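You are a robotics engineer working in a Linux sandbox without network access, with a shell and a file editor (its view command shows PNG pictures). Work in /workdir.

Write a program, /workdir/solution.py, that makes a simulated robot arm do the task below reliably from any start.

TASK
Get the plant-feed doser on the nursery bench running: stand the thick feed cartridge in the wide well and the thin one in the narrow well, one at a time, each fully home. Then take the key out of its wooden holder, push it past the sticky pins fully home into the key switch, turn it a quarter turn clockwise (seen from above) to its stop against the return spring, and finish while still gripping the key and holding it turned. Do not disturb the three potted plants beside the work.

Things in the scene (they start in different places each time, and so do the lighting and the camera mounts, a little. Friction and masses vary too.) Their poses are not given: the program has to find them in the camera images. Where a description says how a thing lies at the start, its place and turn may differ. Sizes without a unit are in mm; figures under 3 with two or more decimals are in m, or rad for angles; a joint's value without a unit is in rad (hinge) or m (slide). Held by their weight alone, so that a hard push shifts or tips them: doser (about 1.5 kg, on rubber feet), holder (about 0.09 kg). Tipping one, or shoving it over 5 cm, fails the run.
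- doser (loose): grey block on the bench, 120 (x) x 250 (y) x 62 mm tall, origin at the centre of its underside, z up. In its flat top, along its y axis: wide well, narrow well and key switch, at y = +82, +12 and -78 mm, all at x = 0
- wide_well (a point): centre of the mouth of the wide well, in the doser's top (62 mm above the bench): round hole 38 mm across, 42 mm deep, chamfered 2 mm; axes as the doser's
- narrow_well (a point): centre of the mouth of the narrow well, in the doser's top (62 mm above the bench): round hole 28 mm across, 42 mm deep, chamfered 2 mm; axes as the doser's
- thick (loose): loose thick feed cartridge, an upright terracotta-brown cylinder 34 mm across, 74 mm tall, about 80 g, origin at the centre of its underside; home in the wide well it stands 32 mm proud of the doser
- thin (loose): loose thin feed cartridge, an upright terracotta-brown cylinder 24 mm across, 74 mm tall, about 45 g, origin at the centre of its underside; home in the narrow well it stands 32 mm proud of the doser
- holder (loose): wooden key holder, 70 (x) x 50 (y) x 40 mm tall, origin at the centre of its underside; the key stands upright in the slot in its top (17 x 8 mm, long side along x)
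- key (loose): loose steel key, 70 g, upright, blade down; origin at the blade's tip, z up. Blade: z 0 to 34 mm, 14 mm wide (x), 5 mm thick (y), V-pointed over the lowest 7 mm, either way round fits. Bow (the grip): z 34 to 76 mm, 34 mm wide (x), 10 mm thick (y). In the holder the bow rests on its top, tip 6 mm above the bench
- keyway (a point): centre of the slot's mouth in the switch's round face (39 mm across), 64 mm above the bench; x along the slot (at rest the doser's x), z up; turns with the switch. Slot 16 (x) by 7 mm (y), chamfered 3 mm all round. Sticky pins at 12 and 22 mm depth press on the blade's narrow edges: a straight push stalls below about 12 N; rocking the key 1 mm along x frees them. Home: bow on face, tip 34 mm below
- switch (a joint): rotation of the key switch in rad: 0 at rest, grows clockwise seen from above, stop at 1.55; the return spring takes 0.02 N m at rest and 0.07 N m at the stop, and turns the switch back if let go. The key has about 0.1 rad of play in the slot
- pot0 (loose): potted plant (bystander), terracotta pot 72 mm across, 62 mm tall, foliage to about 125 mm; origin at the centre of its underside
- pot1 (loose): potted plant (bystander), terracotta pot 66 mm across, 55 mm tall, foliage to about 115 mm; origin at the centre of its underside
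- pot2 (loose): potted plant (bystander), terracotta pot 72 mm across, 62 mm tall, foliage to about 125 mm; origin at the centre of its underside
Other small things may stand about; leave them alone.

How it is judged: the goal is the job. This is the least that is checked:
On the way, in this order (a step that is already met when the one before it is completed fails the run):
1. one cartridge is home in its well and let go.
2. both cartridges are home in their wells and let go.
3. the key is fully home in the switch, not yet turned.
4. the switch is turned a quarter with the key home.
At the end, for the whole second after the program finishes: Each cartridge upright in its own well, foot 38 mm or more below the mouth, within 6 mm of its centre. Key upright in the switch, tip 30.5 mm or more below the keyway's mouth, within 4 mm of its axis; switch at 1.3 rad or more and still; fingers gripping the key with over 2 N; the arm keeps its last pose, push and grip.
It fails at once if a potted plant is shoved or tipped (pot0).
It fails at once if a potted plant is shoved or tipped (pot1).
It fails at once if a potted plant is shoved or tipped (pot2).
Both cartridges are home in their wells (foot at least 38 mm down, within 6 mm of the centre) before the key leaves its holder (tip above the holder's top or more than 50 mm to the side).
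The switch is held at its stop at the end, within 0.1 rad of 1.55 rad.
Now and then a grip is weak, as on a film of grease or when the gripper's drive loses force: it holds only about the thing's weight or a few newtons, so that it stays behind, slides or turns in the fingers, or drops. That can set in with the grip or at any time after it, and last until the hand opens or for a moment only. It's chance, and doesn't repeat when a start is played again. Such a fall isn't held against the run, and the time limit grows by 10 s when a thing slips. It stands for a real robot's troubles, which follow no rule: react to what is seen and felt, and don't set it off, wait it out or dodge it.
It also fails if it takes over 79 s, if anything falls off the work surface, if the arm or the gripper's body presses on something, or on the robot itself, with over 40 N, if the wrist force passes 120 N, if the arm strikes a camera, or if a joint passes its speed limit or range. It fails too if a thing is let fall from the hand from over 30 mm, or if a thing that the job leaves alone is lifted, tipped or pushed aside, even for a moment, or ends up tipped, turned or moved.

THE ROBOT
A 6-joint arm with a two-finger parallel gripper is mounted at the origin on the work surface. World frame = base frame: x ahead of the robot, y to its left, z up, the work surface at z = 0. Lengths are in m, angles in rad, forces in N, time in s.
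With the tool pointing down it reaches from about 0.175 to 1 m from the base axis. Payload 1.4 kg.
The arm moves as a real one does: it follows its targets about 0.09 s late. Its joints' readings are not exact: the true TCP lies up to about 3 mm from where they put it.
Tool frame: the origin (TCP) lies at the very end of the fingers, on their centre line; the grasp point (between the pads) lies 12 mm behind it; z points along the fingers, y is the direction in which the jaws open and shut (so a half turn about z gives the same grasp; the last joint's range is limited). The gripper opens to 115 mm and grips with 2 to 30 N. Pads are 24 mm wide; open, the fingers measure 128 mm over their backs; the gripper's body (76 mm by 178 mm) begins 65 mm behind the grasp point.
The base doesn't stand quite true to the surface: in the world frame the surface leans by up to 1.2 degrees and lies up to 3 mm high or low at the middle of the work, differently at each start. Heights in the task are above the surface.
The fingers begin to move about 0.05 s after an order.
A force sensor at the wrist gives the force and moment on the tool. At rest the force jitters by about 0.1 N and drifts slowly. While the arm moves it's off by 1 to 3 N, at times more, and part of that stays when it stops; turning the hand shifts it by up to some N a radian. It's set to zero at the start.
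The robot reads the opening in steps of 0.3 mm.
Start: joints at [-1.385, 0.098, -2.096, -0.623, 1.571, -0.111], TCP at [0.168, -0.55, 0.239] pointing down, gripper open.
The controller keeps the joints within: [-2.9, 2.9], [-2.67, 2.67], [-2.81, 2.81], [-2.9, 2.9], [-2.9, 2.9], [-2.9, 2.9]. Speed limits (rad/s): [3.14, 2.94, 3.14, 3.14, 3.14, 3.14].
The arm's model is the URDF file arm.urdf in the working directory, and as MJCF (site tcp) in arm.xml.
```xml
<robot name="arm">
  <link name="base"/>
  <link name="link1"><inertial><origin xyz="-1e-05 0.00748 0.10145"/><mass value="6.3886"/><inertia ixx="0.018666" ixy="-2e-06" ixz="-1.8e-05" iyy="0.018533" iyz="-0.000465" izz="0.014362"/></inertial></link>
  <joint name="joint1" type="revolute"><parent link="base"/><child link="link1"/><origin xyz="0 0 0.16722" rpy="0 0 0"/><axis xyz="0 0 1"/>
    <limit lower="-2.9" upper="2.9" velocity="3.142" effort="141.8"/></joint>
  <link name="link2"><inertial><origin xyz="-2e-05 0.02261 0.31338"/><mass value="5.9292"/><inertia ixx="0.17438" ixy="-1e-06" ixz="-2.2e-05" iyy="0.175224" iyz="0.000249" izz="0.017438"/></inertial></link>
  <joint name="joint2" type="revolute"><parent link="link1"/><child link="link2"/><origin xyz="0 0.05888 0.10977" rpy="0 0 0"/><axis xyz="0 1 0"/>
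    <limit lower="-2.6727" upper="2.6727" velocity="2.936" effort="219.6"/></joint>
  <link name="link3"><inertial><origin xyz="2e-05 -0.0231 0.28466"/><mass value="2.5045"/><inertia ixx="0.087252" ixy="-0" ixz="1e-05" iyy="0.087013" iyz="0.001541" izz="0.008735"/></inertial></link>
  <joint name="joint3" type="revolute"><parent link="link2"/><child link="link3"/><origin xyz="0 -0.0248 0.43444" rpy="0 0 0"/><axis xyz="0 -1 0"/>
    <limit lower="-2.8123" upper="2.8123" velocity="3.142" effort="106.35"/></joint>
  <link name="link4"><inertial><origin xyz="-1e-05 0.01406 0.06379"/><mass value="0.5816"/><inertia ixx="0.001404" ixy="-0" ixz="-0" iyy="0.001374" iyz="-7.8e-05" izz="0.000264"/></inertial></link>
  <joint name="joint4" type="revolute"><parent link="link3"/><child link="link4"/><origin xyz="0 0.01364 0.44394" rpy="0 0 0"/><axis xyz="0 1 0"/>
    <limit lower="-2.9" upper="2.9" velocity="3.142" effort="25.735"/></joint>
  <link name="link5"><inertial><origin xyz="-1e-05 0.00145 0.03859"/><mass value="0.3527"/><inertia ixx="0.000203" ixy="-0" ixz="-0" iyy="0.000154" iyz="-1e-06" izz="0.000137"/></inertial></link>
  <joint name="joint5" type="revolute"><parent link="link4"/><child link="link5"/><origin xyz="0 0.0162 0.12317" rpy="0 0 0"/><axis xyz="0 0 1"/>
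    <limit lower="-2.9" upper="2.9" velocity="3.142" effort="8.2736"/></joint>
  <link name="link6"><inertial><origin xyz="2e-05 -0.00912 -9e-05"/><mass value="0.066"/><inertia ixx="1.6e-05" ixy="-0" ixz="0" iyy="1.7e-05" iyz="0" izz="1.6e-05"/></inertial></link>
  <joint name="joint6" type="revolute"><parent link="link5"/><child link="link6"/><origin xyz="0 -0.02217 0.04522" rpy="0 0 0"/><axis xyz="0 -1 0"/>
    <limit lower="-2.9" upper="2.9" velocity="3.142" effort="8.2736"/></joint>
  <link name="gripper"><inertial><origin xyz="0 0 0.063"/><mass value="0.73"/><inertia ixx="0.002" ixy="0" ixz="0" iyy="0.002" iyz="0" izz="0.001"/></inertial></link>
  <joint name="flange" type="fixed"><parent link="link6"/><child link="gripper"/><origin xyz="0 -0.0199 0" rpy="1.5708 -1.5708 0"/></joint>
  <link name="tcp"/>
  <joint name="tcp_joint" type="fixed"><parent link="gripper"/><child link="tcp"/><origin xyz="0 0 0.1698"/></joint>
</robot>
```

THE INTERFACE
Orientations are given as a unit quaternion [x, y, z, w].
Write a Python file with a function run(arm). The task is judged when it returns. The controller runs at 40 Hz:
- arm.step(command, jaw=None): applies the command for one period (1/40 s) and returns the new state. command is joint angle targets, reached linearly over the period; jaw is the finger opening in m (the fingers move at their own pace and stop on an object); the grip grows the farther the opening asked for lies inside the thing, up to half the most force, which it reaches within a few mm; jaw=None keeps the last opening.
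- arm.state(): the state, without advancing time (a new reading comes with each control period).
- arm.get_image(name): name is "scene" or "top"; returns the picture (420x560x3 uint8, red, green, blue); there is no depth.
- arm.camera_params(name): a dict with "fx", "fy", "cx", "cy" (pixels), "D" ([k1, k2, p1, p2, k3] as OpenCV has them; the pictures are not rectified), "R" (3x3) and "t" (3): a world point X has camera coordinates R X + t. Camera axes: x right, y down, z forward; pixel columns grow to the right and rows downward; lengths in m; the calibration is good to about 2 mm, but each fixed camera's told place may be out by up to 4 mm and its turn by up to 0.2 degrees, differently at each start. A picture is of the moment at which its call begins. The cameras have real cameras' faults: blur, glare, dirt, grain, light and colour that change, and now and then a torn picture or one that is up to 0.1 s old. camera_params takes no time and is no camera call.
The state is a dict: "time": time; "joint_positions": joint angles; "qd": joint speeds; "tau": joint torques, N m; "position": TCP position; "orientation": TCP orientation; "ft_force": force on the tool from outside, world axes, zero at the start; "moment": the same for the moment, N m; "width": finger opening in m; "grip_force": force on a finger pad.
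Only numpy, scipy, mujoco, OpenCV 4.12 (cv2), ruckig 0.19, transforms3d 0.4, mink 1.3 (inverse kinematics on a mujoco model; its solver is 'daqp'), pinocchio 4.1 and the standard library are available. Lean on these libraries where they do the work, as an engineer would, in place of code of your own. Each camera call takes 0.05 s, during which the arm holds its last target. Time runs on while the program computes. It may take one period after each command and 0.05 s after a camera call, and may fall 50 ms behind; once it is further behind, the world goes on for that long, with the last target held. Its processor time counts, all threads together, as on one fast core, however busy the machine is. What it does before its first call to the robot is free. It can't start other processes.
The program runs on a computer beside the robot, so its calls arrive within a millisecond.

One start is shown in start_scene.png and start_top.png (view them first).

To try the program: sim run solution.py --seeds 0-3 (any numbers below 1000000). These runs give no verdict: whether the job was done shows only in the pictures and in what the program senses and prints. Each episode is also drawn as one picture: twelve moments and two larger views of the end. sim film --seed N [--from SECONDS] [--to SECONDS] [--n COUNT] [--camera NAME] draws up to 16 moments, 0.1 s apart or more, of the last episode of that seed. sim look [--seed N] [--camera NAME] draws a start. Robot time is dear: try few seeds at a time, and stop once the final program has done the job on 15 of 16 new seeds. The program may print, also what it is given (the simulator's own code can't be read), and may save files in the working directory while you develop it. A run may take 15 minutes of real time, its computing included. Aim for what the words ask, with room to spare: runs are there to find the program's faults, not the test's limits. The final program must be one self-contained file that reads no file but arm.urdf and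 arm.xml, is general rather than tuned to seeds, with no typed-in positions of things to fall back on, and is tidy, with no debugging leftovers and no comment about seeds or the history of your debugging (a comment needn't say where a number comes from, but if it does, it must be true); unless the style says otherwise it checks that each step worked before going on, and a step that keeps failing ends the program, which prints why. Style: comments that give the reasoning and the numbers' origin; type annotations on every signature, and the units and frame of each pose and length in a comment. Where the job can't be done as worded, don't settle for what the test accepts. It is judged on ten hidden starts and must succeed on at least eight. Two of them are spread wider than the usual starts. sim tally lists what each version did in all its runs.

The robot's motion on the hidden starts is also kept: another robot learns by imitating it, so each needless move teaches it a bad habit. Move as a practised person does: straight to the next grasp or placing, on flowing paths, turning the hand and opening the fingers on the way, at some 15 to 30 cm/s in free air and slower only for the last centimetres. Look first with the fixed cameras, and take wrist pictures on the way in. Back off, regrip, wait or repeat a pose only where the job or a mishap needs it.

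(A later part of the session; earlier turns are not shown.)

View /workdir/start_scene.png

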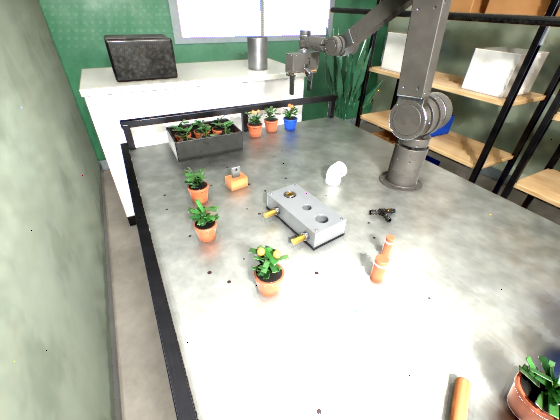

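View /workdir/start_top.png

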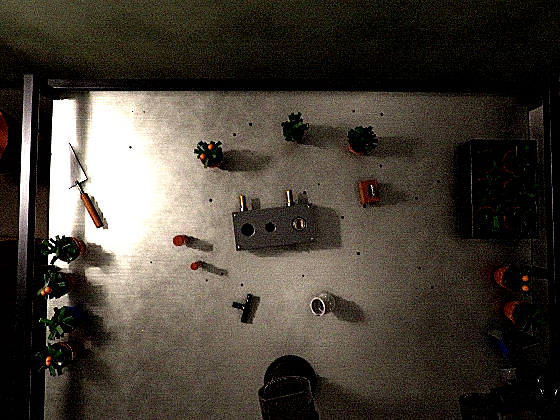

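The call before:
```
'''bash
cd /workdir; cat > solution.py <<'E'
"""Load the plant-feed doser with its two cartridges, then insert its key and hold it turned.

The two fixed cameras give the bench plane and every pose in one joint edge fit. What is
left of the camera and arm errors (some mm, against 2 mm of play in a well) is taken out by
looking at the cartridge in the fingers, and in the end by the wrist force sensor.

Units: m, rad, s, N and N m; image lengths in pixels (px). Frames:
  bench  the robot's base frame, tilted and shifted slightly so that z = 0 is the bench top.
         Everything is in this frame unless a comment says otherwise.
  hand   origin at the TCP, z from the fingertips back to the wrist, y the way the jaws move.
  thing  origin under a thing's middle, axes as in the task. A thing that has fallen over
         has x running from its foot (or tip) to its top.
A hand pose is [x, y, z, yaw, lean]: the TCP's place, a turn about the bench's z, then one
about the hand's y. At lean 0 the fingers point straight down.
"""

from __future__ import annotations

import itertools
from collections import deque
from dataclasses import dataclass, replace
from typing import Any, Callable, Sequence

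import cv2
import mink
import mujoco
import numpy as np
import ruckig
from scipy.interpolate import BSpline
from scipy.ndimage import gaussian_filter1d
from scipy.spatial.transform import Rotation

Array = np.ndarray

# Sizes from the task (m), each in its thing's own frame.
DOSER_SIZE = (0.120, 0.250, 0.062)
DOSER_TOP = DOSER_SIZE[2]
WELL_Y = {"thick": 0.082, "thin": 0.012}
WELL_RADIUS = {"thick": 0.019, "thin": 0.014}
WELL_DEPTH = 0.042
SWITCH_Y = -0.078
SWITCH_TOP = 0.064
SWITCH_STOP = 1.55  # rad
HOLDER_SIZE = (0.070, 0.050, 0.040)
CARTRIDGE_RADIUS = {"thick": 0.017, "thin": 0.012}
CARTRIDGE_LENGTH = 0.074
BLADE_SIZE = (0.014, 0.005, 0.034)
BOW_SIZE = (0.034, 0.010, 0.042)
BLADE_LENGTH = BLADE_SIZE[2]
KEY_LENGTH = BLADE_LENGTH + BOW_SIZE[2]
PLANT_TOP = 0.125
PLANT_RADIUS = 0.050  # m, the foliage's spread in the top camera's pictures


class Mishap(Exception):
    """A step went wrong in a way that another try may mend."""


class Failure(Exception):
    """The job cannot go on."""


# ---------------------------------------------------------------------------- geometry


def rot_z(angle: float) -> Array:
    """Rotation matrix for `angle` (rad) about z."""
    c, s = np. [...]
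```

View /tmp/p.png

```text
seed 3: ran (27.32 s, 0.34 s of it while the program computed)
  peaks : {'wrist_N': 22.82, 'joint_speed': 0.41}
    [9.54] press z 68.2 dxy [0. 0.] F [-0.   0.2  2.7] maxlat 1.0 maxFz 1.6
    [16.14] press z 71.9 dxy [-0.3  0.1] F [-2.9  1.1 11.4] maxlat 3.5 maxFz 11.6
    [23.69] press z 79.2 dxy [0.6 1.5] F [-6.3  4.1 22.7] maxlat 8.1 maxFz 22.0
    [26.02] Done: the key is held at the stop, turned 1.79 rad with 0.29 N m.
seed 3 drawn, picture: /workdir/pics/film_30_3.png
seed 9: ran (25.98 s, 0.33 s of it while the program computed)
  peaks : {'wrist_N': 25.2, 'joint_speed': 0.41}
    [9.13] press z 73.3 dxy [-0.5 -0.1] F [-5.7 -1.3 15. ] maxlat 8.1 maxFz 16.0
    [14.66] press z 72.9 dxy [-0.3  0. ] F [-2.6  0.5 12.5] maxlat 3.2 maxFz 13.4
    [22.36] press z 76.8 dxy [-3.4  0.3] F [-8.9  1.8 25.7] maxlat 9.4 maxFz 25.2
    [24.68] Done: the key is held at the stop, turned 1.79 rad with 0.24 N m.
seed 9 drawn, picture: /workdir/pics/film_31_9.png
```

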